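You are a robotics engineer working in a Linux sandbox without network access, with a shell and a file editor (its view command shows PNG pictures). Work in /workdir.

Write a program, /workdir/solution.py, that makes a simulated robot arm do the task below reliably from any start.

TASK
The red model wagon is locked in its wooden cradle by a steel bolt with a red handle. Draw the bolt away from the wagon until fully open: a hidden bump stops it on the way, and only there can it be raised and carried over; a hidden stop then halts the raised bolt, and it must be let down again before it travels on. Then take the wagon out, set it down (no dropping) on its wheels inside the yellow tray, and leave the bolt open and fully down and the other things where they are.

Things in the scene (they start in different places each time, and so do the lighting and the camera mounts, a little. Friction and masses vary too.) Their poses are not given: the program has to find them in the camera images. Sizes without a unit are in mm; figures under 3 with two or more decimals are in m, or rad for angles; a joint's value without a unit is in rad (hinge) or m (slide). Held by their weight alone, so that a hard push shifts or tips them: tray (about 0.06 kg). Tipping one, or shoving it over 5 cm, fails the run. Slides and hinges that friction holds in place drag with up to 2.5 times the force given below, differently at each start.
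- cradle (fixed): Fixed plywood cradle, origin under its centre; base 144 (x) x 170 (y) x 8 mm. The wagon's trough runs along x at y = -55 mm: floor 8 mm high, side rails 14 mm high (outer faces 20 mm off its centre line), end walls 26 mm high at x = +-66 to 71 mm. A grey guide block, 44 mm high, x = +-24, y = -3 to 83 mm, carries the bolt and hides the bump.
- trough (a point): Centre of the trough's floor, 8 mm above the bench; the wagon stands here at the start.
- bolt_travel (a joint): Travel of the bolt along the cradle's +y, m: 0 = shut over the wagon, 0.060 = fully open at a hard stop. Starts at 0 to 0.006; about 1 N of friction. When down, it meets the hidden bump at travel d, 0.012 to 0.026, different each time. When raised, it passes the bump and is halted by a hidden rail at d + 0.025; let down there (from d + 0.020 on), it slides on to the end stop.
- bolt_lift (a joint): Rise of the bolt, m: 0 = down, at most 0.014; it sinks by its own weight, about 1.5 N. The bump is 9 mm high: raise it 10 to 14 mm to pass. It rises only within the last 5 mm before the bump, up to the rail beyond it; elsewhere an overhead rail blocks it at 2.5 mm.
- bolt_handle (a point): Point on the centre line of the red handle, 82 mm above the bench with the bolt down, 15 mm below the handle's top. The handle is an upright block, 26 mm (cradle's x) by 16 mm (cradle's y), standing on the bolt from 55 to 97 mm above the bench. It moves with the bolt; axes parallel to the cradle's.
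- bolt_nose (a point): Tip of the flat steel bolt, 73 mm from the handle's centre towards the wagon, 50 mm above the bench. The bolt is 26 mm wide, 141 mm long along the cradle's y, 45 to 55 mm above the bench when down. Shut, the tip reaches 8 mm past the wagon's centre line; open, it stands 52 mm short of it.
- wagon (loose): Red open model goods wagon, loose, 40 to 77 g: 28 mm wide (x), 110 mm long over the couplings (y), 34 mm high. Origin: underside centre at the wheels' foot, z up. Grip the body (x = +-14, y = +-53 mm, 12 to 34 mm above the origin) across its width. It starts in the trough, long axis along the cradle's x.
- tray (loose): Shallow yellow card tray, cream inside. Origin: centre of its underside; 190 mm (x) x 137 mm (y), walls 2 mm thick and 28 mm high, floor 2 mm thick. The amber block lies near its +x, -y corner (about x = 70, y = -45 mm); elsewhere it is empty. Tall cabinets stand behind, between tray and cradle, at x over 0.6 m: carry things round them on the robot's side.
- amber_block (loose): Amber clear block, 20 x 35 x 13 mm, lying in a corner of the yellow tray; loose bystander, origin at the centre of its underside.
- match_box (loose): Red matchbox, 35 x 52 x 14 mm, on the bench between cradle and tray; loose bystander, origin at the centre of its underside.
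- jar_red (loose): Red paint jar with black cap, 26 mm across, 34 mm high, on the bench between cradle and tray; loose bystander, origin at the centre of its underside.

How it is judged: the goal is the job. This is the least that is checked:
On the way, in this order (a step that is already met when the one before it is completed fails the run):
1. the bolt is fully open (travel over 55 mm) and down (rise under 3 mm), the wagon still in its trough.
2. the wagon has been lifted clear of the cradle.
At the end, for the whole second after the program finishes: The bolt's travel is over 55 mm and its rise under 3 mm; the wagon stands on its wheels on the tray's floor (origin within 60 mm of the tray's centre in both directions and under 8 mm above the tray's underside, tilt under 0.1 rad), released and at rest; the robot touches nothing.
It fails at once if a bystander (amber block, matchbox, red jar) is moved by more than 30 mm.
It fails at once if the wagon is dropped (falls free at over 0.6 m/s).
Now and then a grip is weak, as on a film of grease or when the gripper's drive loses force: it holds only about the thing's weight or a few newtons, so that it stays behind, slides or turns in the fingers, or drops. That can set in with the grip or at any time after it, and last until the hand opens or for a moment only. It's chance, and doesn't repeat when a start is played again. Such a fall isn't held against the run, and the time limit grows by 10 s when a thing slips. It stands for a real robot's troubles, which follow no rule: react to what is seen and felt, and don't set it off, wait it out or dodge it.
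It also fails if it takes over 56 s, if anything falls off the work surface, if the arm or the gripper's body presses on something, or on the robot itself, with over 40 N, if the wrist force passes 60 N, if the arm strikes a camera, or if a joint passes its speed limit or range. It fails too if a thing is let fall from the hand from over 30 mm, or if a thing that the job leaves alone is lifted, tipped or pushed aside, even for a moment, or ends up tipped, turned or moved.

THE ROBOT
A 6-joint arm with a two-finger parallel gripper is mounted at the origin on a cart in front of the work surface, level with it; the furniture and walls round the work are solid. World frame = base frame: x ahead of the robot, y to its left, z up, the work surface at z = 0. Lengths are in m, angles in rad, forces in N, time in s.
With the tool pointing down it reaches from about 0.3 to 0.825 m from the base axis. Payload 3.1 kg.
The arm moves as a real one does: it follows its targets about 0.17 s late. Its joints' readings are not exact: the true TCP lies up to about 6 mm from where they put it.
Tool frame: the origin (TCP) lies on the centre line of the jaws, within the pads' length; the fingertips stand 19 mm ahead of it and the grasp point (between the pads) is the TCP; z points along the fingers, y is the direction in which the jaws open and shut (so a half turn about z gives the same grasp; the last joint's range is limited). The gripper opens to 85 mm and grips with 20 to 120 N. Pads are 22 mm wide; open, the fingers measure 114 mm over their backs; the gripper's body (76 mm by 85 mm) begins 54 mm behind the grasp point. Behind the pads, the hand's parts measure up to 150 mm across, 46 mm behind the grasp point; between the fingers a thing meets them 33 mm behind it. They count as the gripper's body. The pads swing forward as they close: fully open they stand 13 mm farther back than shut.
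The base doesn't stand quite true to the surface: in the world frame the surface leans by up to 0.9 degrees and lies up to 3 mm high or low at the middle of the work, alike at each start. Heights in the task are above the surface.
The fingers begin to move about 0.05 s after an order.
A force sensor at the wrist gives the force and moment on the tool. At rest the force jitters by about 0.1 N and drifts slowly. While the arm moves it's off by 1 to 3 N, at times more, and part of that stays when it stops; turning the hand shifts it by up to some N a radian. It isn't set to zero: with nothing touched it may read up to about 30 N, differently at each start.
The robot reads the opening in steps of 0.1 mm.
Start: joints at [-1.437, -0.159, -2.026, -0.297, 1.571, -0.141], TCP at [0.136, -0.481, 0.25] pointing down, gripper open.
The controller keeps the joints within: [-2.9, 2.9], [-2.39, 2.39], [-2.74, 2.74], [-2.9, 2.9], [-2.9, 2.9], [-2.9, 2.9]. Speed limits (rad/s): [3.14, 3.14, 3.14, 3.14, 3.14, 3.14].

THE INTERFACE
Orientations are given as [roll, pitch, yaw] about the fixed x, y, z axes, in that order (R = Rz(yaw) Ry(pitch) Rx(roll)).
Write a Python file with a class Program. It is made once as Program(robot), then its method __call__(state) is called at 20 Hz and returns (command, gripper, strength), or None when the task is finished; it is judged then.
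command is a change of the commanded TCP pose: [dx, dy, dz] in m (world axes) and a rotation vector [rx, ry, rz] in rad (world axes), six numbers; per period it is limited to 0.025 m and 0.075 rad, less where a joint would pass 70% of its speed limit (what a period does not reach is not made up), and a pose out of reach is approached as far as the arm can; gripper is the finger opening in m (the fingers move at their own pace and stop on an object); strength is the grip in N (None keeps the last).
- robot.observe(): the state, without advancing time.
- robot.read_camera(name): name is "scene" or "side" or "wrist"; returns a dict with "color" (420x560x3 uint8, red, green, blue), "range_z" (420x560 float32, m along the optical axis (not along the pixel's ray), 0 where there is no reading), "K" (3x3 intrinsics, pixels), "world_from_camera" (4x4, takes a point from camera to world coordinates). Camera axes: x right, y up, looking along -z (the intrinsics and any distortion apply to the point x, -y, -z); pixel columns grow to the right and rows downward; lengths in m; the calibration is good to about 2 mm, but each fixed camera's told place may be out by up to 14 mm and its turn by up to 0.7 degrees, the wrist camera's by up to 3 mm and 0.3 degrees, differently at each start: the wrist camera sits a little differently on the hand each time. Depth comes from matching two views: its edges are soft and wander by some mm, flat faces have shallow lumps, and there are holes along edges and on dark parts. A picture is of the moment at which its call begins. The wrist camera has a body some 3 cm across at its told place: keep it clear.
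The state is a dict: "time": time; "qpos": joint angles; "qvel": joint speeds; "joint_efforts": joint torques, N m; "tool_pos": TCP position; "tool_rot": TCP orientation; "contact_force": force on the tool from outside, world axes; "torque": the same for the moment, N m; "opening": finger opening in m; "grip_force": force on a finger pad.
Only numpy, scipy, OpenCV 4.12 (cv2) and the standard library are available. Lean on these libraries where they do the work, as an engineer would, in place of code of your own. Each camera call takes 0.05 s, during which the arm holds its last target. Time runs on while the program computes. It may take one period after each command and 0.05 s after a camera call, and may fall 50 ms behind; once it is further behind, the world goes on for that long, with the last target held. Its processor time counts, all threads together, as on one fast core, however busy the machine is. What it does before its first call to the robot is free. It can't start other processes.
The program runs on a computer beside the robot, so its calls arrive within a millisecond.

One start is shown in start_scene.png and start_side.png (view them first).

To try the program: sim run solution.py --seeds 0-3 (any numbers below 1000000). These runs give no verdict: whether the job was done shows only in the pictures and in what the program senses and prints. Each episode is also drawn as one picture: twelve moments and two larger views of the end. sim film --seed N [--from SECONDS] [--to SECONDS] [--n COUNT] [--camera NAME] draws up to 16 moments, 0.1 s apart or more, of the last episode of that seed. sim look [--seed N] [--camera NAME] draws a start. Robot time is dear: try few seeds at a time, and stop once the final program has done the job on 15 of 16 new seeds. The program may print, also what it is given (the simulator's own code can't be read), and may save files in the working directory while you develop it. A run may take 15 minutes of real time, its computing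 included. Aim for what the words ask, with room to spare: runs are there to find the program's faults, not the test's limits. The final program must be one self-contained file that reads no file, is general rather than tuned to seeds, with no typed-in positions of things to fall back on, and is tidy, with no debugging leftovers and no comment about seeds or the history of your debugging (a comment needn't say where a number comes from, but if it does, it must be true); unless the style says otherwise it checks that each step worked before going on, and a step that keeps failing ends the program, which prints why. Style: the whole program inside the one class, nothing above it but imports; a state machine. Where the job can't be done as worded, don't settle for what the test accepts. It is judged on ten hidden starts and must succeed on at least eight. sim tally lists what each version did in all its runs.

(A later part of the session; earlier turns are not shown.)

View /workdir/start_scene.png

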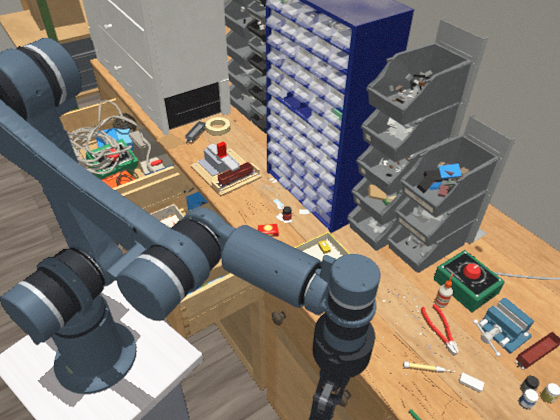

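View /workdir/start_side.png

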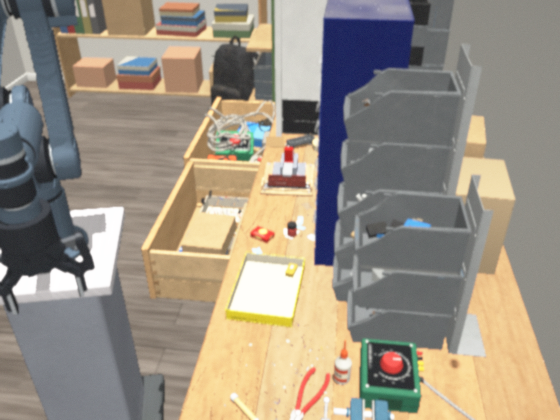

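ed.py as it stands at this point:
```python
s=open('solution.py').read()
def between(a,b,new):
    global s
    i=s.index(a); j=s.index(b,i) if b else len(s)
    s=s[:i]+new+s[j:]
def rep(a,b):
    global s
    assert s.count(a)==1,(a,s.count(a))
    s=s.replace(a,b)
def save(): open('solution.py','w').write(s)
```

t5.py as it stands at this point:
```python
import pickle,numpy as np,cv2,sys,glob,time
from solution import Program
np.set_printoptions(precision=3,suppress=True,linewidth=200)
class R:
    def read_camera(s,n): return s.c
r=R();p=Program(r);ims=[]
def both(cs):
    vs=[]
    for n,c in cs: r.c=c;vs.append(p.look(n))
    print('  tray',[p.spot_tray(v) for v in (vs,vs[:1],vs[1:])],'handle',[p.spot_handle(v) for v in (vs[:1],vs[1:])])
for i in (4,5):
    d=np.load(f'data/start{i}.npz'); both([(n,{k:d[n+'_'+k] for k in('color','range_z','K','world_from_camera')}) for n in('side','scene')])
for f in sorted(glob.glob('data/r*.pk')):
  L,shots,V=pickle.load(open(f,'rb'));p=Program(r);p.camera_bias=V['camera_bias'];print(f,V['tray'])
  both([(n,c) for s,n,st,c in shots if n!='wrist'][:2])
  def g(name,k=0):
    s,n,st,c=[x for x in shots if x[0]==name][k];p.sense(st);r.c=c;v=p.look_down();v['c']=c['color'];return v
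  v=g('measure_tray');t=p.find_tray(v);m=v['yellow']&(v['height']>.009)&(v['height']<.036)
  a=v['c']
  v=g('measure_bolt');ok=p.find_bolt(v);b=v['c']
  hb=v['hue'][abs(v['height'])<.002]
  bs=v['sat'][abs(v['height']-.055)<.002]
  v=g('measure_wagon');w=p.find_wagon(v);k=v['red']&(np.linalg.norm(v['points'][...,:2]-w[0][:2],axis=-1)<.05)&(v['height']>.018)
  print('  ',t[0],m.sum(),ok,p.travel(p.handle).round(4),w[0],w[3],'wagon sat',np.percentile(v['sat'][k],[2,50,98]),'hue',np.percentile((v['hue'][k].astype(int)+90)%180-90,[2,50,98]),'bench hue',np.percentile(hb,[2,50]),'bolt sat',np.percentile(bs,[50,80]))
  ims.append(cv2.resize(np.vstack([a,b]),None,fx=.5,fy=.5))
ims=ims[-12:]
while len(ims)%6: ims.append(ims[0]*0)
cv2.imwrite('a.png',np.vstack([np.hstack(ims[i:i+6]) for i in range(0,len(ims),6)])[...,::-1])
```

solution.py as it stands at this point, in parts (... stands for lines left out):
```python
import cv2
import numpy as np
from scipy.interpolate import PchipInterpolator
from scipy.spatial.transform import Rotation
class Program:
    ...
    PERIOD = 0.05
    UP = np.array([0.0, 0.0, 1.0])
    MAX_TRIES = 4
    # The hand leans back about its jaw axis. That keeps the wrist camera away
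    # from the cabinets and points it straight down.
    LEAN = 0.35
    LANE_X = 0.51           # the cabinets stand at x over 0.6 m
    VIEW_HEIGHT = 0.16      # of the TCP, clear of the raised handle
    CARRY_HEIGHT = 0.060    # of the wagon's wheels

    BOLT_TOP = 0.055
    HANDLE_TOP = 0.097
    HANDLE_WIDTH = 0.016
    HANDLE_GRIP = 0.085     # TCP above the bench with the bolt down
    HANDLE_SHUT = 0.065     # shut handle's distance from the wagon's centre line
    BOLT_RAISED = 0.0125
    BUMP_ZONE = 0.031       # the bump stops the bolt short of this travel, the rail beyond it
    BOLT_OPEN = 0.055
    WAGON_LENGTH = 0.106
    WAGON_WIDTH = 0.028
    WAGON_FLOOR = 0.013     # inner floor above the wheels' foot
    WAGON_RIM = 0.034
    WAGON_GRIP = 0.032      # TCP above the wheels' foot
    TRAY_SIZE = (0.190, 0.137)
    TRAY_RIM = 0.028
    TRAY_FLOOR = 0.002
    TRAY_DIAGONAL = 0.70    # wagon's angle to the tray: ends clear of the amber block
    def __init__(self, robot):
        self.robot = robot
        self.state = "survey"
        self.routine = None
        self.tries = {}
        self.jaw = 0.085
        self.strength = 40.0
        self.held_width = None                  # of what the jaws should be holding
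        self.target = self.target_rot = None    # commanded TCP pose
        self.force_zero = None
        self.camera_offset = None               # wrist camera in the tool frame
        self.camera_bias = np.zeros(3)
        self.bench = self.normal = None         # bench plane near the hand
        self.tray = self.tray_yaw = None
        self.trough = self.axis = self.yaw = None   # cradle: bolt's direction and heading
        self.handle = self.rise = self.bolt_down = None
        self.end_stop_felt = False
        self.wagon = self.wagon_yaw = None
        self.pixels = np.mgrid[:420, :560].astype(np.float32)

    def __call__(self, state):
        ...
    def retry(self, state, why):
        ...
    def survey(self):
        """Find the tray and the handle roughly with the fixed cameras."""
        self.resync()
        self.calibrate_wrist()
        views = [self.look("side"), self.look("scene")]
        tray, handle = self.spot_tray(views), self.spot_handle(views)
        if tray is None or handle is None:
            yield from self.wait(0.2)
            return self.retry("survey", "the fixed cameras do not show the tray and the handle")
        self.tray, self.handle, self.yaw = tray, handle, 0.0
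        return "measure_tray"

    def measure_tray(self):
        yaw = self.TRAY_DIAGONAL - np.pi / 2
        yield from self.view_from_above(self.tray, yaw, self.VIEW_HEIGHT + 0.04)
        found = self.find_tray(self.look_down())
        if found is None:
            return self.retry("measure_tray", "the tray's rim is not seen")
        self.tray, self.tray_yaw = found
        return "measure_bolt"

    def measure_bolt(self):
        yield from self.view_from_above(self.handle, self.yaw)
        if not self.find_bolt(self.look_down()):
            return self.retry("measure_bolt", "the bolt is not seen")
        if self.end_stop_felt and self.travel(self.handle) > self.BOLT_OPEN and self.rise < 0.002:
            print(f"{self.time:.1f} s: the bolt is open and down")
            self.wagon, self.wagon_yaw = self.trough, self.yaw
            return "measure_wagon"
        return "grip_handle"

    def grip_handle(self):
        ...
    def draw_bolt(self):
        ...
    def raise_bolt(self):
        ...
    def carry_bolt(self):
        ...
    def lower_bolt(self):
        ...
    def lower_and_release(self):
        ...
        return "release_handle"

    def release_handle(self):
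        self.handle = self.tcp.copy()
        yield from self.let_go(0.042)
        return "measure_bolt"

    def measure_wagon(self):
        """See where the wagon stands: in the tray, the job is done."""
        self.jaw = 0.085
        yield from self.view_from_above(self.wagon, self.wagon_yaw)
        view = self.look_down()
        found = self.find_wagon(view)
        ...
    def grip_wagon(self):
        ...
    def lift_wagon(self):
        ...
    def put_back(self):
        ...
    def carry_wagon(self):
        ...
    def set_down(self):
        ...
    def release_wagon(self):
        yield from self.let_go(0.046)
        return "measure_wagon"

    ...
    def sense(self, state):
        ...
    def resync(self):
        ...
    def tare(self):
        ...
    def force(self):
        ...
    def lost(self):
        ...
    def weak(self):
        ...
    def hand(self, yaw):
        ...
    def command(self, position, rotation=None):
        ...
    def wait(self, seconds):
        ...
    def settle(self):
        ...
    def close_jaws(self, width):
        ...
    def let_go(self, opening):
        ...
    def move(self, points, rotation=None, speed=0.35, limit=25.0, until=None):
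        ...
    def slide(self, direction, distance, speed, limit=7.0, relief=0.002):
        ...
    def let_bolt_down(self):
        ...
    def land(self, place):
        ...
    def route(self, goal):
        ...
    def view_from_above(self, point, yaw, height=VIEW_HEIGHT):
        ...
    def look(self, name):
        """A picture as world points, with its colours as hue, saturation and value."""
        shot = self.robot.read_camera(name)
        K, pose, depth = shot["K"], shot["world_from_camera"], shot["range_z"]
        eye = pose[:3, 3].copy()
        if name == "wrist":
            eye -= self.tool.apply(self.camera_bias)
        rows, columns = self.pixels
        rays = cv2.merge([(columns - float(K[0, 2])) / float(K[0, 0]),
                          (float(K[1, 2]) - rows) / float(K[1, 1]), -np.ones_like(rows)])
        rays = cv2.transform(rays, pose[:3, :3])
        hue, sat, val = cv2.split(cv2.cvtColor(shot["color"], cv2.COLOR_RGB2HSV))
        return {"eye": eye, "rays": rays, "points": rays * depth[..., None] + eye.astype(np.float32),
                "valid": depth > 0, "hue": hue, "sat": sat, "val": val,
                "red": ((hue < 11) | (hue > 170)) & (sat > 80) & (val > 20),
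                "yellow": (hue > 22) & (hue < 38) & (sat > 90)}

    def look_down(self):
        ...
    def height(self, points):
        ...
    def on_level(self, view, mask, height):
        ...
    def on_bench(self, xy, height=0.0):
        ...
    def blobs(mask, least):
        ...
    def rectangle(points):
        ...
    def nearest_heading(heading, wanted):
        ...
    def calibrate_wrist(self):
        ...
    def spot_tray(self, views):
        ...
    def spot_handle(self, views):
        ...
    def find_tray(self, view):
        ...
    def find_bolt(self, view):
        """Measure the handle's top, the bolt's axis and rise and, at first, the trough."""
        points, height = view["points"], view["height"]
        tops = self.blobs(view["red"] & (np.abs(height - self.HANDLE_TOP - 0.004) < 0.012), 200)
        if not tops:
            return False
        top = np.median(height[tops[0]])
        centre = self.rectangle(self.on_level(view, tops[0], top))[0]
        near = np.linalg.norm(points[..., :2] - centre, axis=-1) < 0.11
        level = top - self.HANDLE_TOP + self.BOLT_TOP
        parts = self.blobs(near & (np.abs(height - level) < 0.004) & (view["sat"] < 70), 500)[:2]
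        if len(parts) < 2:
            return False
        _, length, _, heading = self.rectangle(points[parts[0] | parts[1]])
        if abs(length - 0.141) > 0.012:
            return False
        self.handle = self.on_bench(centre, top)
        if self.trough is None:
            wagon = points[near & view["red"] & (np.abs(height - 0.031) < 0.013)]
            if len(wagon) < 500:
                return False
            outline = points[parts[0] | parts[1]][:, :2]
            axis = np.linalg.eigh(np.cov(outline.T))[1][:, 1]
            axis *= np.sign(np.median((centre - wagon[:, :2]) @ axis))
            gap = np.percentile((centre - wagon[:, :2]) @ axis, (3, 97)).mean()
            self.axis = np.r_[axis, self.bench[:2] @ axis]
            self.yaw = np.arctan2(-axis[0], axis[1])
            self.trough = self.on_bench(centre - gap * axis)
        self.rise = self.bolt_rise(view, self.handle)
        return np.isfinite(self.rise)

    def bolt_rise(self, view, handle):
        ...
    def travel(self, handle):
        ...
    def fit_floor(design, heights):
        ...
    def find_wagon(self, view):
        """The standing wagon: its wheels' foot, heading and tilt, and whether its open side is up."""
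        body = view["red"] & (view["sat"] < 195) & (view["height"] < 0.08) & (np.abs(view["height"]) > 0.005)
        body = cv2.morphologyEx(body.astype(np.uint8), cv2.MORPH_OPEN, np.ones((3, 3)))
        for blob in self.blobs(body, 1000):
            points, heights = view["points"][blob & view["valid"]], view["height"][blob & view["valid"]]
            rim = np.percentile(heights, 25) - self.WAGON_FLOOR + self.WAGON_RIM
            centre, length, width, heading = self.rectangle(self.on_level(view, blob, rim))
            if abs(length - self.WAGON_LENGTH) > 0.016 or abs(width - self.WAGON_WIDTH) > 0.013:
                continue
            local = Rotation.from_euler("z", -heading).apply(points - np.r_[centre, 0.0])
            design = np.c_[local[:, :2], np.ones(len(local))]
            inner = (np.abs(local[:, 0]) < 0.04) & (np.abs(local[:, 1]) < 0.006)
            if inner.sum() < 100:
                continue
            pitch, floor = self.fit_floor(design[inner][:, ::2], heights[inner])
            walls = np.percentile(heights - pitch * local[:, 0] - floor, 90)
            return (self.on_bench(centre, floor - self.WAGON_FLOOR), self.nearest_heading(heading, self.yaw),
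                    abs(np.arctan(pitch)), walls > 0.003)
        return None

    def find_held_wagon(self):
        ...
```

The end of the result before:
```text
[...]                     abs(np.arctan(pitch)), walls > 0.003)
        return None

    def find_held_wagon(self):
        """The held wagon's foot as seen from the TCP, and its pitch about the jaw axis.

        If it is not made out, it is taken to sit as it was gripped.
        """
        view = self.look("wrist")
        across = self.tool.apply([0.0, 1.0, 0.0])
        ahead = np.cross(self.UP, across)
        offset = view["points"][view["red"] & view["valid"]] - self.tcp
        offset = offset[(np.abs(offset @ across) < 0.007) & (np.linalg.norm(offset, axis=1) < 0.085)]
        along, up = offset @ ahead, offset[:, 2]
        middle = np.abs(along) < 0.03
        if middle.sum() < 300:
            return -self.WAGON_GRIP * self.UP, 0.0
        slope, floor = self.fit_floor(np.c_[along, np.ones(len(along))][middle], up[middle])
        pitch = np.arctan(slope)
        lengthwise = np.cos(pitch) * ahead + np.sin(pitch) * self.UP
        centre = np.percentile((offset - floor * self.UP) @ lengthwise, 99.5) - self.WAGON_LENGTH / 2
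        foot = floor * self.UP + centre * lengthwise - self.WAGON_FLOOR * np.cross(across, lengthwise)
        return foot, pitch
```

```bash
cd /workdir; python3 - <<'E'
from ed import *
rep('''        yield from self.let_go(0.046)
''','''        # Fingers that have shut on nothing may be inside the open wagon: they must not spread there.
        yield from self.let_go(0.046 if self.opening > 0.015 else 0.006)
''')
rep('''"hue": hue, "sat"''','''"sat"''')
rep('''with its colours as hue, saturation and value''','''with saturation, brightness and colour masks''')
rep('''        if len(parts) < 2:
            return False
        _, length, _, heading = self.rectangle(points[parts[0] | parts[1]])
        if abs(length - 0.141) > 0.012:
''','''        if not parts:
            return False
        face = points[np.any(parts, axis=0)]
        if abs(self.rectangle(face)[1] - self.BOLT_LENGTH) > 0.012:
''')
rep('''            outline = points[parts[0] | parts[1]][:, :2]
            axis = np.linalg.eigh(np.cov(outline.T))[1][:, 1]
''','''            axis = np.linalg.eigh(np.cov(face[:, :2].T))[1][:, 1]
''')
rep('''    BOLT_TOP = 0.055
''','''    BOLT_LENGTH = 0.141
    BOLT_TOP = 0.055
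''')
save()
E
sim run solution.py --seeds 100-103; sim run solution.py --seeds 104-107
```

```text
seed 100: ran (32.75 s)
  peaks (forces smoothed over 0.04 s; joint_speed as a share of its limit): {'wrist_N': 20.45, 'joint_speed': 0.36}
  printed:
    17.9 s: the bolt is open and down
    31.4 s: the wagon stands in the tray, 2 mm from its centre, tilted 0.003 rad
seed 101: ran (32.4 s)
  peaks (forces smoothed over 0.04 s; joint_speed as a share of its limit): {'wrist_N': 17.57, 'joint_speed': 0.27}
  printed:
    17.7 s: the bolt is open and down
    31.1 s: the wagon stands in the tray, 1 mm from its centre, tilted 0.009 rad
seed 102: ran (31.6 s)
  peaks (forces smoothed over 0.04 s; joint_speed as a share of its limit): {'wrist_N': 18.38, 'joint_speed': 0.26}
  printed:
    16.9 s: the bolt is open and down
    30.2 s: the wagon stands in the tray, 1 mm from its centre, tilted 0.003 rad
seed 103: ran (32.2 s)
  peaks (forces smoothed over 0.04 s; joint_speed as a share of its limit): {'wrist_N': 13.1, 'joint_speed': 0.24}
  printed:
    16.9 s: the bolt is open and down
    30.4 s: the wagon is not on its wheels; trying again
    30.9 s: the wagon stands in the tray, 2 mm from its centre, tilted 0.001 rad
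seed 100 drawn, picture: /workdir/pics/film_27_100.png
seed 101 drawn, picture: /workdir/pics/film_27_101.png
seed 102 drawn, picture: /workdir/pics/film_27_102.png
seed 103 drawn, picture: /workdir/pics/film_27_103.png
4 run
seed 104: ran (33.45 s)
  peaks (forces smoothed over 0.04 s; joint_speed as a share of its limit): {'wrist_N': 20.88, 'joint_speed': 0.33}
  printed:
    18.1 s: the bolt is open and down
    32.1 s: the wagon stands in the tray, 2 mm from its centre, tilted 0.003 rad
seed 105: ran (32.95 s)
  peaks (forces smoothed over 0.04 s; joint_speed as a share of its limit): {'wrist_N': 18.07, 'joint_speed': 0.24}
  printed:
    17.5 s: the bolt is open and down
    31.6 s: the wagon stands in the tray, 1 mm from its centre, tilted 0.000 rad
seed 106: ran (39.4 s)
  peaks (forces smoothed over 0.04 s; joint_speed as a share of its limit): {'wrist_N': 17.25, 'joint_speed': 0.24}
  printed:
    17.7 s: the bolt is open and down
    21.9 s: the wagon did not come up firmly held; trying again
    38.0 s: the wagon stands in the tray, 1 mm from its centre, tilted 0.003 rad
seed 107: ran (32.2 s)
  peaks (forces smoothed over 0.04 s; joint_speed as a share of its limit): {'wrist_N': 17.39, 'joint_speed': 0.26}
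  printed:
    17.4 s: the bolt is open and down
    30.9 s: the wagon stands in the tray, 1 mm from its centre, tilted 0.002 rad
seed 104 drawn, picture: /workdir/pics/film_31_104.png
seed 105 drawn, picture: /workdir/pics/film_31_105.png
seed 106 drawn, picture: /workdir/pics/film_31_106.png
seed 107 drawn, picture: /workdir/pics/film_31_107.png
4 run
```

```bash
cd /workdir; cat > t6.py <<'E'
import pickle,numpy as np,glob
src=open('solution.py').read().replace("            return (self.on_bench(centre, floor","            print(np.round(1000*np.percentile(heights - pitch * local[:, 0] - floor,[80,90,95,98]),1),round(1000*floor,1),round(1000*length),round(1000*width))\n            return (self.on_bench(centre, floor")
exec(src)
class R:
    def read_camera(s,n): return s.c
r=R()
for f in sorted(glob.glob('data/r*.pk')):
  L,shots,V=pickle.load(open(f,'rb'));p=Program(r);vars(p).update(V)
  for s,n,st,c in shots:
    if s=='measure_wagon': p.sense(st);r.c=c;p.find_wagon(p.look_down())
E
python3 t6.py
```

View /workdir/pics/film_27_103.png

```text
[ 5.6  9.5 11.7 13.8] 21.4 105 27
[ 2.   6.3  8.8 10.6] 21.4 102 27
[ 2.6  7.1  9.3 11.1] 21.4 102 27
[ 2.8  7.6  9.9 12.4] 21.4 105 27
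[ 2.1  6.8  9.  10.8] 21.3 104 27
[ 6.8 10.8 12.8 14.3] 21.1 105 27
[ 8.  12.3 14.4 16.3] 25.5 105 29
[ 6.4  9.5 11.8 14.1] 14.7 105 27
[ 6.2  9.5 12.  14.1] 21.4 106 28
[ 6.   9.5 11.4 13.6] 14.7 106 27
[ 6.5 10.1 12.3 14.5] 21.4 106 27
[ 6.6  9.7 11.9 14.4] 14.6 105 27
[ 6.6 10.5 12.1 13.6] 21.3 106 27
[ 6.6 10.1 12.1 14.6] 14.9 106 27
[ 5.8  9.3 11.4 13.6] 21.5 106 28
[ 6.4 10.3 12.5 14.7] 21.5 106 27
[ 5.6  9.5 11.3 13.7] 15.1 107 27
[ 5.3  9.  10.4 12.5] 21.3 101 27
[ 4.5  8.3  9.7 11.4] 21.3 101 27
[ 4.8  9.  11.  12.4] 14.6 102 27
[ 2.3  6.6  9.  10.2] 21.4 102 26
[ 3.7  7.9  9.9 12.1] 14.8 105 27
[ 5.8  9.3 10.9 13.2] 21.4 106 28
[ 6.1  9.5 11.2 13.5] 14.6 106 27
[ 5.6  9.9 12.1 14. ] 21.6 107 27
[ 5.   9.  11.  12.8] 14.8 106 27
[ 5.2  8.9 10.7 13.1] 21.3 105 27
[ 5.2  8.8 10.6 12.9] 15.0 105 27
[1.9 5.5 8.4 9.9] 21.3 98 24
[ 5.8 10.9 12.7 14.6] 13.3 106 27
[ 5.5  9.3 10.9 12.4] 13.4 106 27
[1.5 4.3 7.3 9.7] 14.3 96 24
```

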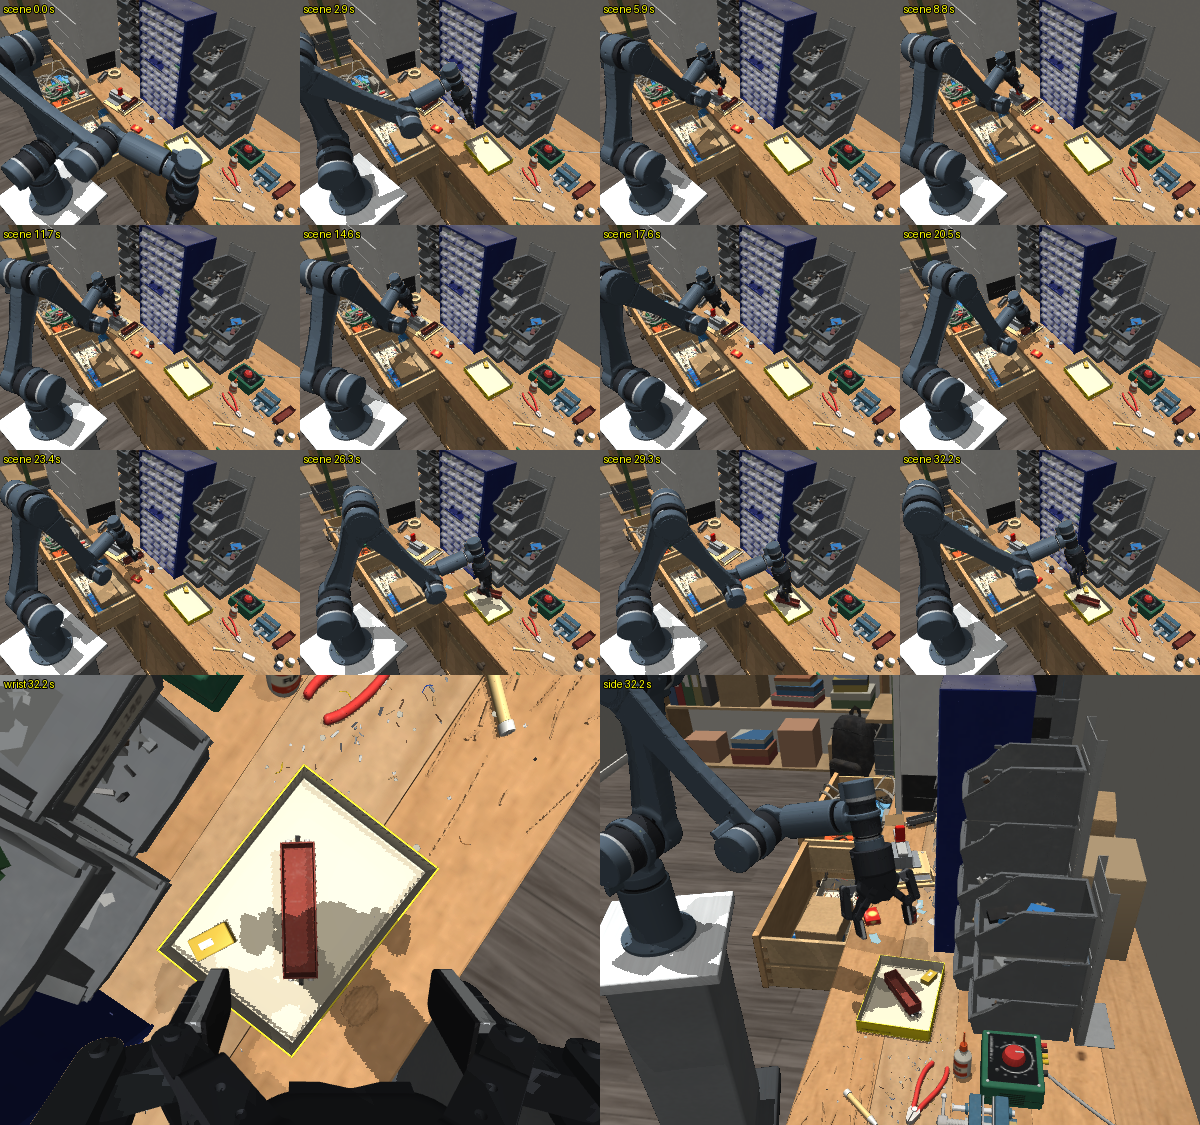

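```bash
cd /workdir; cat > t7.py <<'E'
import pickle,numpy as np,glob,cv2
from solution import Program
class R:
    def read_camera(s,n): return s.c
r=R();ims=[]
for f in ('r9','r1','r6'):
  L,shots,V=pickle.load(open(f'data/{f}.pk','rb'));p=Program(r);vars(p).update(V)
  w=[x for x in shots if x[0]=='measure_wagon']
  for s,n,st,c in (w[0],w[-1]):
    p.sense(st);r.c=c;v=p.look_down()
    H=cv2.cvtColor(c['color'],cv2.COLOR_RGB2HSV)
    print(f,c['color'][170,252:294:2].tolist()[:6],H[170,254:262].tolist(),H[140:148,272].tolist())
    m=v['red']&(v['sat']<195)
    ims.append(np.vstack([cv2.resize(a[120:300,230:320],None,fx=3,fy=3,interpolation=0) for a in (c['color'],np.dstack([m*255,v['red']*255,v['valid']*100]).astype(np.uint8))]))
cv2.imwrite('a.png',np.hstack(ims)[...,::-1])
E
python3 t7.py
```

View /workdir/a.png

```text
r9 [[212, 207, 149], [156, 136, 99], [154, 84, 68], [85, 64, 50], [165, 91, 77], [162, 90, 75]] [[19, 93, 156], [11, 117, 124], [6, 142, 154], [12, 114, 83], [12, 105, 85], [5, 138, 170], [5, 136, 165], [5, 136, 163]] [[16, 53, 82], [16, 50, 77], [18, 44, 76], [17, 53, 77], [15, 60, 85], [6, 110, 114], [6, 136, 148], [9, 113, 88]]
r9 [[215, 215, 196], [215, 216, 195], [181, 151, 135], [79, 63, 54], [154, 89, 77], [106, 73, 63]] [[31, 25, 216], [30, 24, 213], [10, 65, 181], [5, 118, 151], [11, 81, 79], [5, 81, 82], [5, 127, 154], [5, 110, 118]] [[29, 28, 200], [28, 30, 119], [21, 36, 91], [21, 29, 87], [21, 37, 89], [18, 29, 89], [13, 50, 96], [6, 94, 122]]
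r1 [[185, 161, 113], [148, 73, 61], [54, 38, 30], [109, 61, 49], [159, 82, 71], [157, 78, 66]] [[4, 150, 148], [8, 143, 64], [10, 113, 54], [4, 131, 105], [6, 140, 109], [4, 148, 152], [4, 141, 159], [4, 142, 158]] [[25, 53, 86], [20, 40, 76], [15, 31, 65], [17, 35, 66], [9, 73, 73], [3, 118, 112], [5, 150, 126], [9, 136, 58]]
r1 [[126, 69, 59], [56, 39, 30], [144, 73, 62], [159, 81, 66], [158, 79, 67], [155, 78, 64]] [[10, 118, 56], [4, 135, 85], [4, 145, 144], [5, 148, 158], [5, 149, 159], [4, 146, 159], [4, 147, 158], [4, 145, 160]] [[29, 69, 170], [31, 62, 193], [21, 43, 161], [160, 6, 128], [160, 8, 96], [0, 6, 92], [4, 59, 99], [4, 140, 120]]
r6 [[153, 126, 90], [129, 104, 74], [154, 71, 58], [62, 26, 24], [173, 85, 74], [164, 78, 65]] [[16, 109, 129], [7, 134, 116], [4, 159, 154], [4, 153, 108], [2, 156, 62], [4, 155, 132], [3, 146, 173], [4, 157, 161]] [[12, 23, 55], [18, 22, 57], [20, 26, 58], [12, 55, 69], [5, 124, 119], [4, 160, 158], [3, 154, 68], [6, 159, 32]]
r6 [[166, 160, 141], [154, 142, 120], [182, 87, 74], [76, 43, 36], [180, 83, 70], [182, 85, 71]] [[19, 56, 154], [10, 83, 163], [4, 151, 182], [4, 155, 69], [5, 134, 76], [4, 151, 184], [4, 156, 180], [4, 155, 183]] [[43, 17, 211], [30, 14, 113], [18, 22, 59], [15, 26, 58], [30, 18, 58], [24, 21, 60], [8, 78, 82], [4, 136, 129]]
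```

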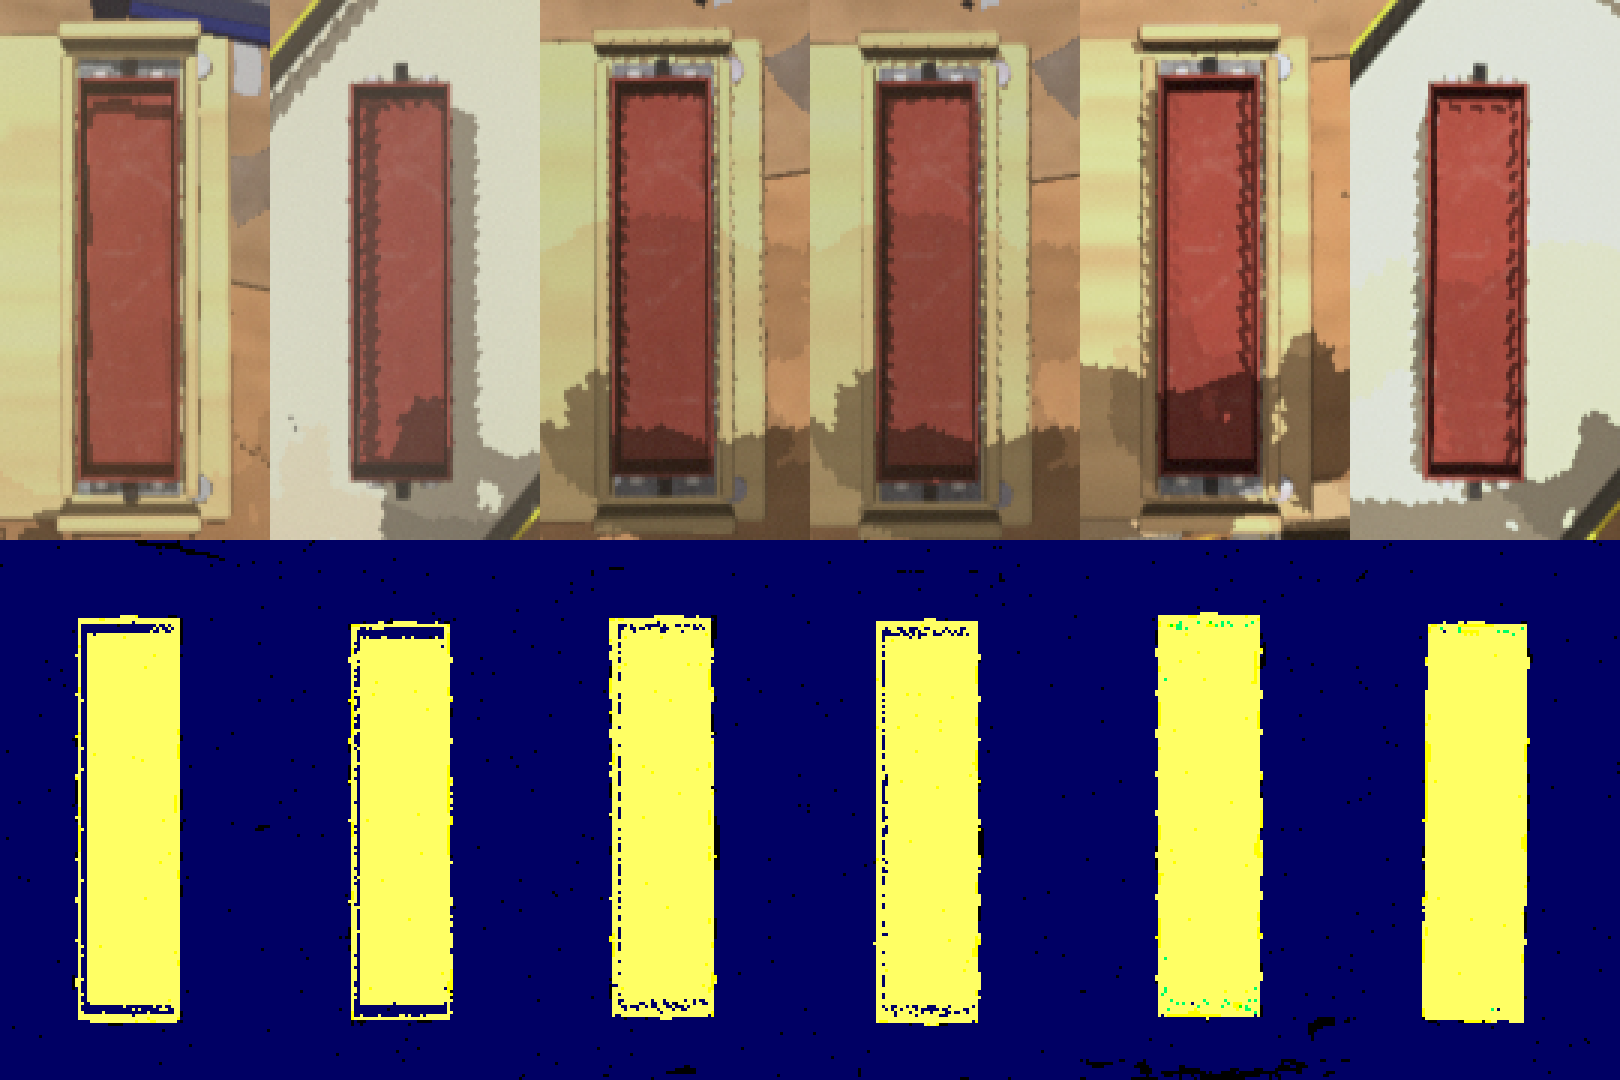

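```bash
cd /workdir; python3 - <<'E'
from ed import *
rep('''                "yellow": (hue''','''                "dim_red": ((hue < 16) | (hue > 165)) & (sat > 45) & (val < 100),
                "yellow": (hue''')
between('        body = view["red"] & (view["sat"] < 195)','        for blob in self.blobs(body','''        # Under glare the wagon's shaded parts look brown: there the height tells them from the bench.
        lit = view["red"] & (view["sat"] < 195) & (np.abs(view["height"]) > 0.005)
        shaded = view["dim_red"] & (view["height"] > 0.011)
        body = ((lit | shaded) & (view["height"] < 0.08)).astype(np.uint8)
        for cleaning in (cv2.MORPH_CLOSE, cv2.MORPH_OPEN):
            body = cv2.morphologyEx(body, cleaning, np.ones((3, 3)))
''')
rep('- floor, 90)','- floor, 97)')
rep('walls > 0.003','walls > 0.004')
save()
E
cat > t6.py <<'E'
import pickle,numpy as np,glob,cv2
src=open('solution.py').read().replace("            return (self.on_bench(centre, floor","            self.dbg=(round(1000*walls),round(1000*length),round(1000*width))\n            return (self.on_bench(centre, floor")
exec(src)
class R:
    def read_camera(s,n): return s.c
r=R()
def veil(c,k,shadow=False):
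    im=c['color'].astype(np.float32)
    if shadow: im[200:]*=.45
    return dict(c,color=np.clip(im*(1-k*.6)+k*cv2.GaussianBlur(c['color'].astype(np.float32),(0,0),40),0,255).astype(np.uint8))
for f in sorted(glob.glob('data/r*.pk')):
  L,shots,V=pickle.load(open(f,'rb'));p=Program(r);vars(p).update(V)
  w=[x for x in shots if x[0]=='measure_wagon']
  for s,n,st,c in (w[0],w[-1]):
    p.sense(st);o=[]
    for cc in (c,veil(c,.15),veil(c,.1,True),veil(c,.3)):
        r.c=cc;x=p.find_wagon(p.look_down())
        if cc is c: x0=x
        o.append(x and (p.dbg,round(1000*float(np.linalg.norm(x[0]-x0[0])),1)))
    print(f,o)
  o=[]
  for k,sh in ((0,0),(.15,0),(.1,1),(.3,0)):
    q=Program(r);q.camera_bias=V['camera_bias']
    s,n,st,c=[x for x in shots if x[0]=='measure_tray'][0];q.sense(st);r.c=veil(c,k,sh);t=q.find_tray(q.look_down())
    s,n,st,c=[x for x in shots if x[0]=='measure_bolt'][0];q.sense(st);r.c=veil(c,k,sh);b=q.find_bolt(q.look_down())
    o.append((t and round(1000*float(np.linalg.norm(t[0]-V['tray'])),1),b and round(1000*float(q.travel(q.handle)),1)))
  print('     ',o)
E
python3 t6.py
```

```text
data/r0.pk [((13, 106, 28), 0.0), ((13, 106, 28), 0.1), ((13, 106, 30), 0.7), ((13, 112, 28), 0.4)]
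data/r0.pk [((13, 106, 28), 0.0), ((13, 106, 28), 0.1), ((13, 106, 30), 0.7), ((13, 112, 28), 0.4)]
      [(0.0, 4.6), (0.0, 4.5), (0.0, 4.5), (0.1, 4.5)]
data/r1.pk [((13, 110, 27), 0.0), ((13, 110, 27), 0.4), ((13, 110, 28), 0.4), ((13, 110, 27), 0.8)]
data/r1.pk [((13, 109, 27), 0.0), ((13, 111, 27), 1.2), ((13, 112, 27), 0.9), ((13, 112, 27), 0.8)]
      [(0.1, 2.3), (0.2, 2.5), (0.2, 2.5), (0.1, 2.6)]
data/r10.pk [((14, 105, 27), 0.0), ((14, 109, 27), 2.0), ((14, 110, 30), 2.4), ((14, 112, 27), 0.5)]
data/r10.pk [((13, 105, 27), 0.0), ((13, 106, 27), 0.4), ((13, 107, 27), 0.8), ((13, 105, 27), 0.7)]
      [(3.0, 2.2), (3.0, 2.2), (2.9, 2.2), (3.0, 2.2)]
data/r11.pk [((14, 106, 28), 0.0), ((14, 112, 29), 0.4), ((13, 112, 30), 0.7), ((14, 109, 27), 1.6)]
data/r11.pk [((13, 106, 27), 0.0), ((13, 107, 27), 0.4), ((13, 107, 27), 0.5), ((13, 106, 27), 0.3)]
      [(0.4, 1.7), (0.4, 1.6), (0.4, 1.6), (0.3, 1.6)]
data/r12.pk [((14, 106, 27), 0.0), ((14, 113, 27), 0.8), ((14, 110, 28), 1.6), ((14, 114, 27), 0.4)]
data/r12.pk [((13, 106, 27), 0.0), ((13, 106, 27), 0.0), ((13, 107, 27), 0.4), ((14, 105, 27), 0.4)]
      [(0.3, 3.4), (0.2, 3.4), (0.2, 3.4), (0.2, 3.4)]
data/r2.pk [((13, 106, 27), 0.0), ((13, 109, 27), 0.8), ((13, 113, 29), 2.7), ((13, 111, 27), 2.7)]
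data/r2.pk [((14, 106, 28), 0.0), ((14, 107, 28), 0.4), ((14, 107, 27), 0.5), ((14, 107, 27), 0.5)]
      [(0.3, 3.0), (0.3, 2.9), (0.3, 2.9), (0.3, 2.9)]
data/r3.pk [((13, 106, 28), 0.0), ((13, 108, 28), 0.0), ((13, 111, 28), 1.5), ((13, 113, 28), 0.4)]
data/r3.pk [((13, 107, 27), 0.0), ((13, 106, 27), 0.4), ((13, 107, 27), 0.4), ((13, 106, 27), 0.4)]
      [(0.2, 3.0), (0.2, 3.0), (0.2, 3.0), (0.2, 3.0)]
data/r4.pk [((13, 110, 27), 0.0), ((13, 109, 27), 3.5), ((13, 113, 28), 1.6), ((12, 100, 27), 4.0)]
data/r4.pk [((13, 106, 27), 0.0), ((12, 106, 27), 0.0), ((13, 106, 27), 0.0), ((12, 101, 26), 2.4)]
      [(0.5, 3.0), (0.5, 3.2), (0.5, 3.3), (0.4, 3.4)]
data/r5.pk [((13, 109, 28), 0.0), ((13, 110, 27), 0.5), ((13, 111, 28), 0.4), ((13, 111, 26), 0.4)]
data/r5.pk [((13, 106, 27), 0.0), ((13, 105, 26), 0.6), ((13, 105, 27), 0.4), ((13, 105, 26), 0.6)]
      [(0.6, 2.3), (0.7, 2.5), (0.6, 2.5), (0.6, 2.6)]
data/r6.pk [((13, 107, 28), 0.0), ((13, 113, 28), 0.8), ((12, 118, 29), 3.9), ((13, 110, 27), 2.3)]
data/r6.pk [((13, 106, 27), 0.0), ((13, 106, 27), 0.3), ((13, 106, 27), 0.3), ((13, 106, 27), 0.3)]
      [(0.5, 1.8), (0.4, 1.8), (0.4, 1.8), (0.4, 1.8)]
data/r7.pk [((14, 107, 28), 0.0), ((14, 107, 27), 0.4), ((14, 107, 29), 0.7), ((14, 110, 27), 1.5)]
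data/r7.pk [((13, 106, 27), 0.0), ((13, 106, 27), 0.0), ((13, 107, 27), 0.4), ((13, 107, 27), 0.4)]
      [(0.8, 0.8), (0.8, 0.8), (0.8, 0.9), (0.8, 0.8)]
data/r8.pk [((13, 108, 32), 0.0), ((13, 121, 36), 6.1), ((12, 120, 37), 6.3), None]
data/r8.pk [((13, 106, 27), 0.0), ((13, 106, 27), 0.4), ((13, 106, 28), 0.5), ((13, 106, 27), 0.8)]
      [(0.1, 1.5), (0.1, 1.5), (0.2, 1.5), (0.2, 1.5)]
data/r9.pk [((14, 110, 27), 0.0), ((14, 108, 26), 0.3), ((14, 113, 27), 1.6), ((11, 100, 26), 3.1)]
data/r9.pk [((13, 106, 26), 0.0), ((13, 106, 26), 0.4), ((13, 106, 27), 0.9), ((9, 96, 26), 0.4)]
      [(0.4, 0.6), (0.4, 0.8), (0.5, 0.8), (0.5, 1.0)]
```

```bash
cd /workdir; sed -i 's/((hue < 16) | (hue > 165)) & (sat > 45)/((hue < 14) | (hue > 165)) \& (sat > 45)/' solution.py; python3 t6.py | grep data
```

```text
data/r0.pk [((13, 106, 27), 0.0), ((13, 106, 28), 0.1), ((13, 106, 28), 0.1), ((13, 110, 28), 1.2)]
data/r0.pk [((13, 106, 27), 0.0), ((13, 106, 28), 0.1), ((13, 106, 28), 0.1), ((13, 110, 28), 1.2)]
data/r1.pk [((13, 110, 27), 0.0), ((13, 108, 27), 0.8), ((13, 110, 27), 0.1), ((13, 109, 26), 0.5)]
data/r1.pk [((13, 107, 27), 0.0), ((13, 111, 27), 0.8), ((13, 108, 27), 2.0), ((13, 108, 27), 0.4)]
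data/r10.pk [((14, 105, 27), 0.0), ((14, 106, 27), 0.5), ((14, 109, 28), 1.9), ((14, 111, 27), 0.5)]
data/r10.pk [((13, 105, 27), 0.0), ((13, 106, 27), 0.4), ((13, 105, 27), 0.1), ((13, 105, 27), 0.7)]
data/r11.pk [((14, 106, 28), 0.0), ((14, 112, 27), 0.4), ((13, 112, 28), 0.4), ((14, 109, 27), 1.6)]
data/r11.pk [((13, 106, 27), 0.0), ((13, 107, 27), 0.4), ((13, 107, 27), 0.6), ((13, 106, 27), 0.3)]
data/r12.pk [((14, 106, 27), 0.0), ((14, 107, 27), 0.4), ((14, 110, 27), 1.6), ((14, 114, 27), 0.4)]
data/r12.pk [((13, 106, 27), 0.0), ((13, 106, 27), 0.0), ((13, 107, 27), 0.4), ((14, 105, 27), 0.4)]
data/r2.pk [((13, 106, 27), 0.0), ((13, 109, 27), 0.8), ((13, 110, 27), 1.2), ((13, 108, 27), 1.2)]
data/r2.pk [((14, 106, 27), 0.0), ((14, 106, 27), 0.0), ((14, 106, 27), 0.0), ((14, 106, 27), 0.0)]
data/r3.pk [((13, 106, 28), 0.0), ((13, 108, 28), 0.0), ((13, 108, 28), 0.0), ((13, 109, 28), 1.6)]
data/r3.pk [((13, 107, 27), 0.0), ((13, 106, 27), 0.4), ((13, 107, 27), 0.0), ((13, 106, 27), 0.4)]
data/r4.pk [((13, 108, 27), 0.0), ((13, 106, 27), 0.8), ((13, 106, 27), 0.8), ((12, 100, 27), 2.8)]
data/r4.pk [((13, 106, 27), 0.0), ((12, 106, 27), 0.0), ((13, 106, 27), 0.0), ((12, 101, 26), 2.4)]
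data/r5.pk [((13, 109, 27), 0.0), ((13, 110, 27), 0.4), ((13, 109, 27), 0.1), ((13, 106, 26), 0.5)]
data/r5.pk [((13, 106, 27), 0.0), ((13, 105, 26), 0.6), ((13, 105, 27), 0.4), ((13, 105, 26), 0.4)]
data/r6.pk [((13, 107, 28), 0.0), ((13, 109, 27), 0.4), ((13, 111, 28), 0.4), ((13, 109, 27), 2.0)]
data/r6.pk [((13, 106, 27), 0.0), ((13, 106, 27), 0.3), ((13, 106, 27), 0.3), ((13, 106, 27), 0.3)]
data/r7.pk [((14, 107, 27), 0.0), ((14, 107, 27), 0.3), ((14, 107, 27), 0.4), ((14, 108, 27), 0.9)]
data/r7.pk [((13, 106, 27), 0.0), ((13, 106, 27), 0.0), ((13, 107, 27), 0.4), ((13, 107, 27), 0.4)]
data/r8.pk [((13, 105, 27), 0.0), ((13, 108, 27), 1.5), ((13, 108, 28), 1.6), ((13, 111, 27), 1.1)]
data/r8.pk [((13, 106, 27), 0.0), ((13, 106, 27), 0.4), ((13, 106, 27), 0.4), ((13, 106, 27), 0.8)]
data/r9.pk [((14, 107, 27), 0.0), ((13, 107, 26), 0.3), ((13, 106, 27), 0.5), ((11, 100, 26), 2.3)]
data/r9.pk [((13, 106, 26), 0.0), ((13, 105, 26), 0.0), ((13, 106, 27), 0.6), ((9, 96, 26), 0.4)]
```

```bash
cd /workdir; for r in 200-203 204-207; do sim run solution.py --seeds $r | sed 's/(forces smoothed.*limit)//' | grep -v printed; done
```

```text
seed 200: ran (33.0 s)
  peaks : {'wrist_N': 18.53, 'joint_speed': 0.33}
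    17.9 s: the bolt is open and down
    31.6 s: the wagon stands in the tray, 1 mm from its centre, tilted 0.002 rad
seed 201: ran (32.95 s)
  peaks : {'wrist_N': 20.54, 'joint_speed': 0.26}
    18.1 s: the bolt is open and down
    31.6 s: the wagon stands in the tray, 2 mm from its centre, tilted 0.003 rad
seed 202: ran (31.7 s)
  peaks : {'wrist_N': 14.05, 'joint_speed': 0.25}
    16.9 s: the bolt is open and down
    30.4 s: the wagon stands in the tray, 2 mm from its centre, tilted 0.003 rad
seed 203: ran (33.15 s)
  peaks : {'wrist_N': 16.17, 'joint_speed': 0.32}
    18.0 s: the bolt is open and down
    31.8 s: the wagon stands in the tray, 1 mm from its centre, tilted 0.003 rad
seed 200 drawn, picture: /workdir/pics/film_35_200.png
seed 201 drawn, picture: /workdir/pics/film_35_201.png
seed 202 drawn, picture: /workdir/pics/film_35_202.png
seed 203 drawn, picture: /workdir/pics/film_35_203.png
4 run
seed 204: ran (33.2 s)
  peaks : {'wrist_N': 20.94, 'joint_speed': 0.33}
    17.6 s: the bolt is open and down
    31.9 s: the wagon stands in the tray, 1 mm from its centre, tilted 0.000 rad
seed 205: ran (32.1 s)
  peaks : {'wrist_N': 19.7, 'joint_speed': 0.3}
    17.6 s: the bolt is open and down
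    30.8 s: the wagon stands in the tray, 1 mm from its centre, tilted 0.001 rad
seed 206: ran (31.95 s)
  peaks : {'wrist_N': 18.98, 'joint_speed': 0.28}
    17.4 s: the bolt is open and down
    30.6 s: the wagon stands in the tray, 1 mm from its centre, tilted 0.005 rad
seed 207: ran (32.45 s)
  peaks : {'wrist_N': 14.66, 'joint_speed': 0.24}
    17.1 s: the bolt is open and down
    31.1 s: the wagon stands in the tray, 1 mm from its centre, tilted 0.001 rad
seed 204 drawn, picture: /workdir/pics/film_39_204.png
seed 205 drawn, picture: /workdir/pics/film_39_205.png
seed 206 drawn, picture: /workdir/pics/film_39_206.png
seed 207 drawn, picture: /workdir/pics/film_39_207.png
4 run
```

```bash
cd /workdir; for r in 208-211 212-215; do sim run solution.py --seeds $r | sed 's/(forces smoothed.*limit)//' | grep -v -e printed -e drawn; done; sim tally; python3 - <<'E'
import cv2,glob,numpy as np
t=[]
for s in range(200,216):
    im=cv2.imread(sorted(glob.glob(f'pics/film_*_{s}.png'))[-1])
    a=cv2.resize(im[675:,:600],(267,200),interpolation=cv2.INTER_AREA); b=cv2.resize(im[790:1090,800:1010],(140,200),interpolation=cv2.INTER_AREA)
    t.append(cv2.putText(np.hstack([a,b]),str(s),(4,18),0,.6,(0,255,0),2))
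cv2.imwrite('a.png',np.vstack([np.hstack(t[i:i+4]) for i in range(0,16,4)]))
E
```

View /workdir/a.png

```text
seed 208: ran (33.0 s)
  peaks : {'wrist_N': 18.68, 'joint_speed': 0.27}
    18.4 s: the bolt is open and down
    31.6 s: the wagon stands in the tray, 1 mm from its centre, tilted 0.005 rad
seed 209: ran (31.55 s)
  peaks : {'wrist_N': 20.17, 'joint_speed': 0.34}
    16.9 s: the bolt is open and down
    30.2 s: the wagon stands in the tray, 1 mm from its centre, tilted 0.007 rad
seed 210: ran (32.3 s)
  peaks : {'wrist_N': 16.76, 'joint_speed': 0.25}
    17.3 s: the bolt is open and down
    30.9 s: the wagon stands in the tray, 1 mm from its centre, tilted 0.002 rad
seed 211: ran (32.4 s)
  peaks : {'wrist_N': 14.91, 'joint_speed': 0.25}
    17.4 s: the bolt is open and down
    31.1 s: the wagon stands in the tray, 1 mm from its centre, tilted 0.001 rad
4 run
seed 212: ran (32.1 s)
  peaks : {'wrist_N': 17.57, 'joint_speed': 0.23}
    17.1 s: the bolt is open and down
    30.8 s: the wagon stands in the tray, 1 mm from its centre, tilted 0.004 rad
seed 213: ran (32.75 s)
  peaks : {'wrist_N': 18.74, 'joint_speed': 0.24}
    17.4 s: the bolt is open and down
    31.4 s: the wagon stands in the tray, 1 mm from its centre, tilted 0.002 rad
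seed 214: ran (31.7 s)
  peaks : {'wrist_N': 13.38, 'joint_speed': 0.25}
    16.9 s: the bolt is open and down
    30.4 s: the wagon stands in the tray, 1 mm from its centre, tilted 0.006 rad
seed 215: ran (38.2 s)
  peaks : {'wrist_N': 12.41, 'joint_speed': 0.26}
    17.1 s: the bolt is open and down
    21.2 s: the wagon did not come up firmly held; trying again
    36.9 s: the wagon stands in the tray, 2 mm from its centre, tilted 0.002 rad
4 run
version 1, cap.py: 6 runs, on seeds 0-3,9-10; peak wrist force 1 N, highest fall 0 mm, largest shift of a thing to be left alone 0 mm
version 2, survey.py: 2 runs, on seeds 0-1; peak wrist force 2 N, highest fall 0 mm, largest shift of a thing to be left alone 0 mm
version 3, dev.py: 1 runs, on seeds 0; peak wrist force 17 N, highest fall 0 mm, largest shift of a thing to be left alone 0 mm
version 4, dev.py: 4 runs, on seeds 1-4; peak wrist force 22 N, highest fall 0 mm, largest shift of a thing to be left alone 0 mm
version 5, dev.py: 8 runs, on seeds 4-11; peak wrist force 22 N, highest fall 0 mm, largest shift of a thing to be left alone 0 mm
version 6, dev.py: 2 runs, on seeds 9-10; peak wrist force 20 N, highest fall 3 mm, largest shift of a thing to be left alone 3 mm
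version 7, solution.py: 8 runs, on seeds 100-107; peak wrist force 21 N, highest fall 0 mm, largest shift of a thing to be left alone 0 mm
version 8, solution.py as it stands: 16 runs, on seeds 200-215; peak wrist force 21 N, highest fall 0 mm, largest shift of a thing to be left alone 0 mm
```

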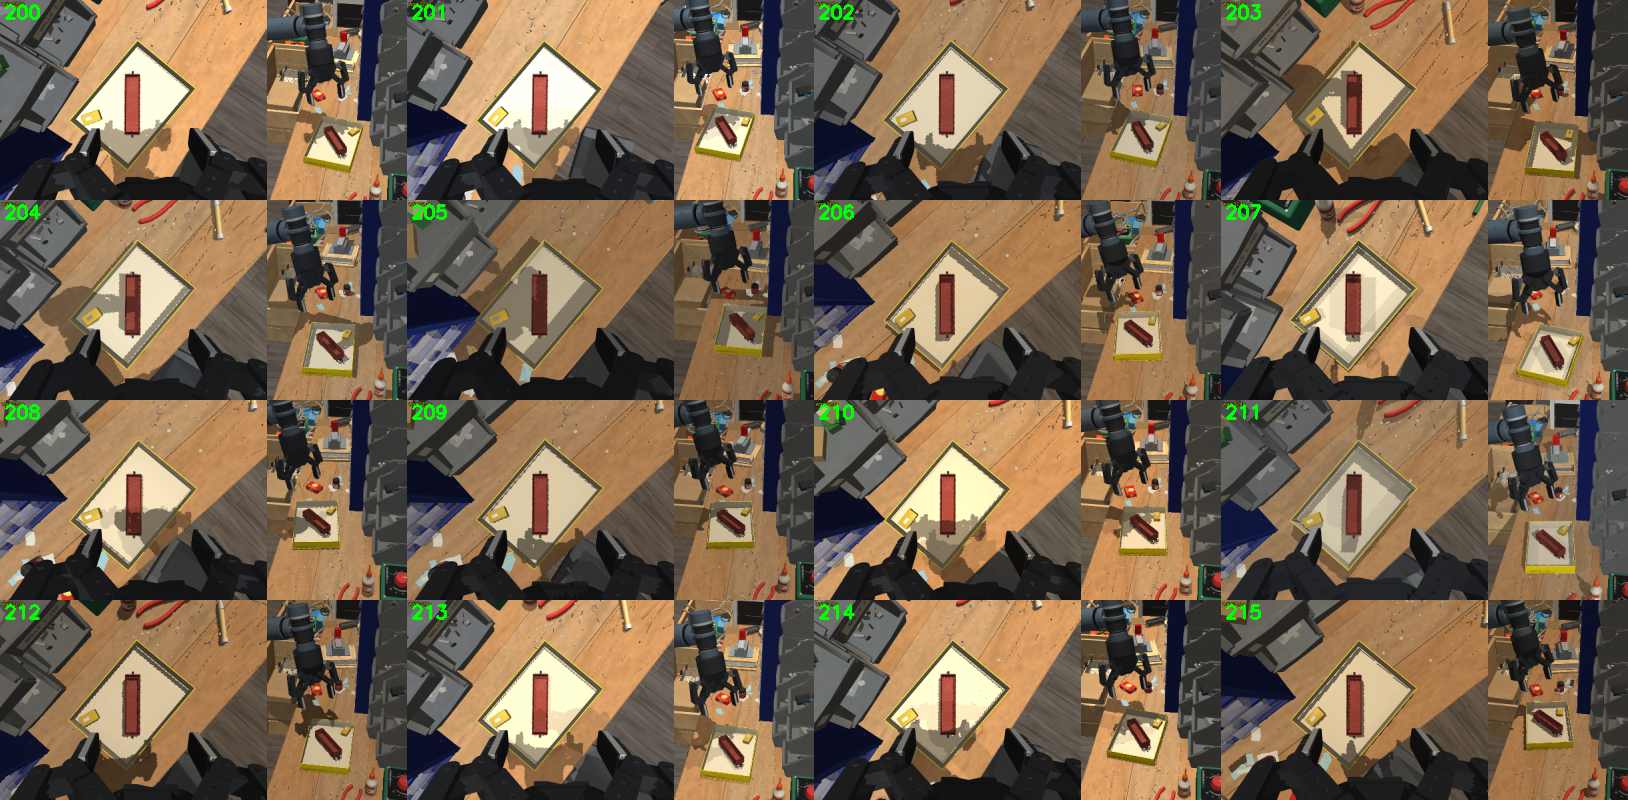

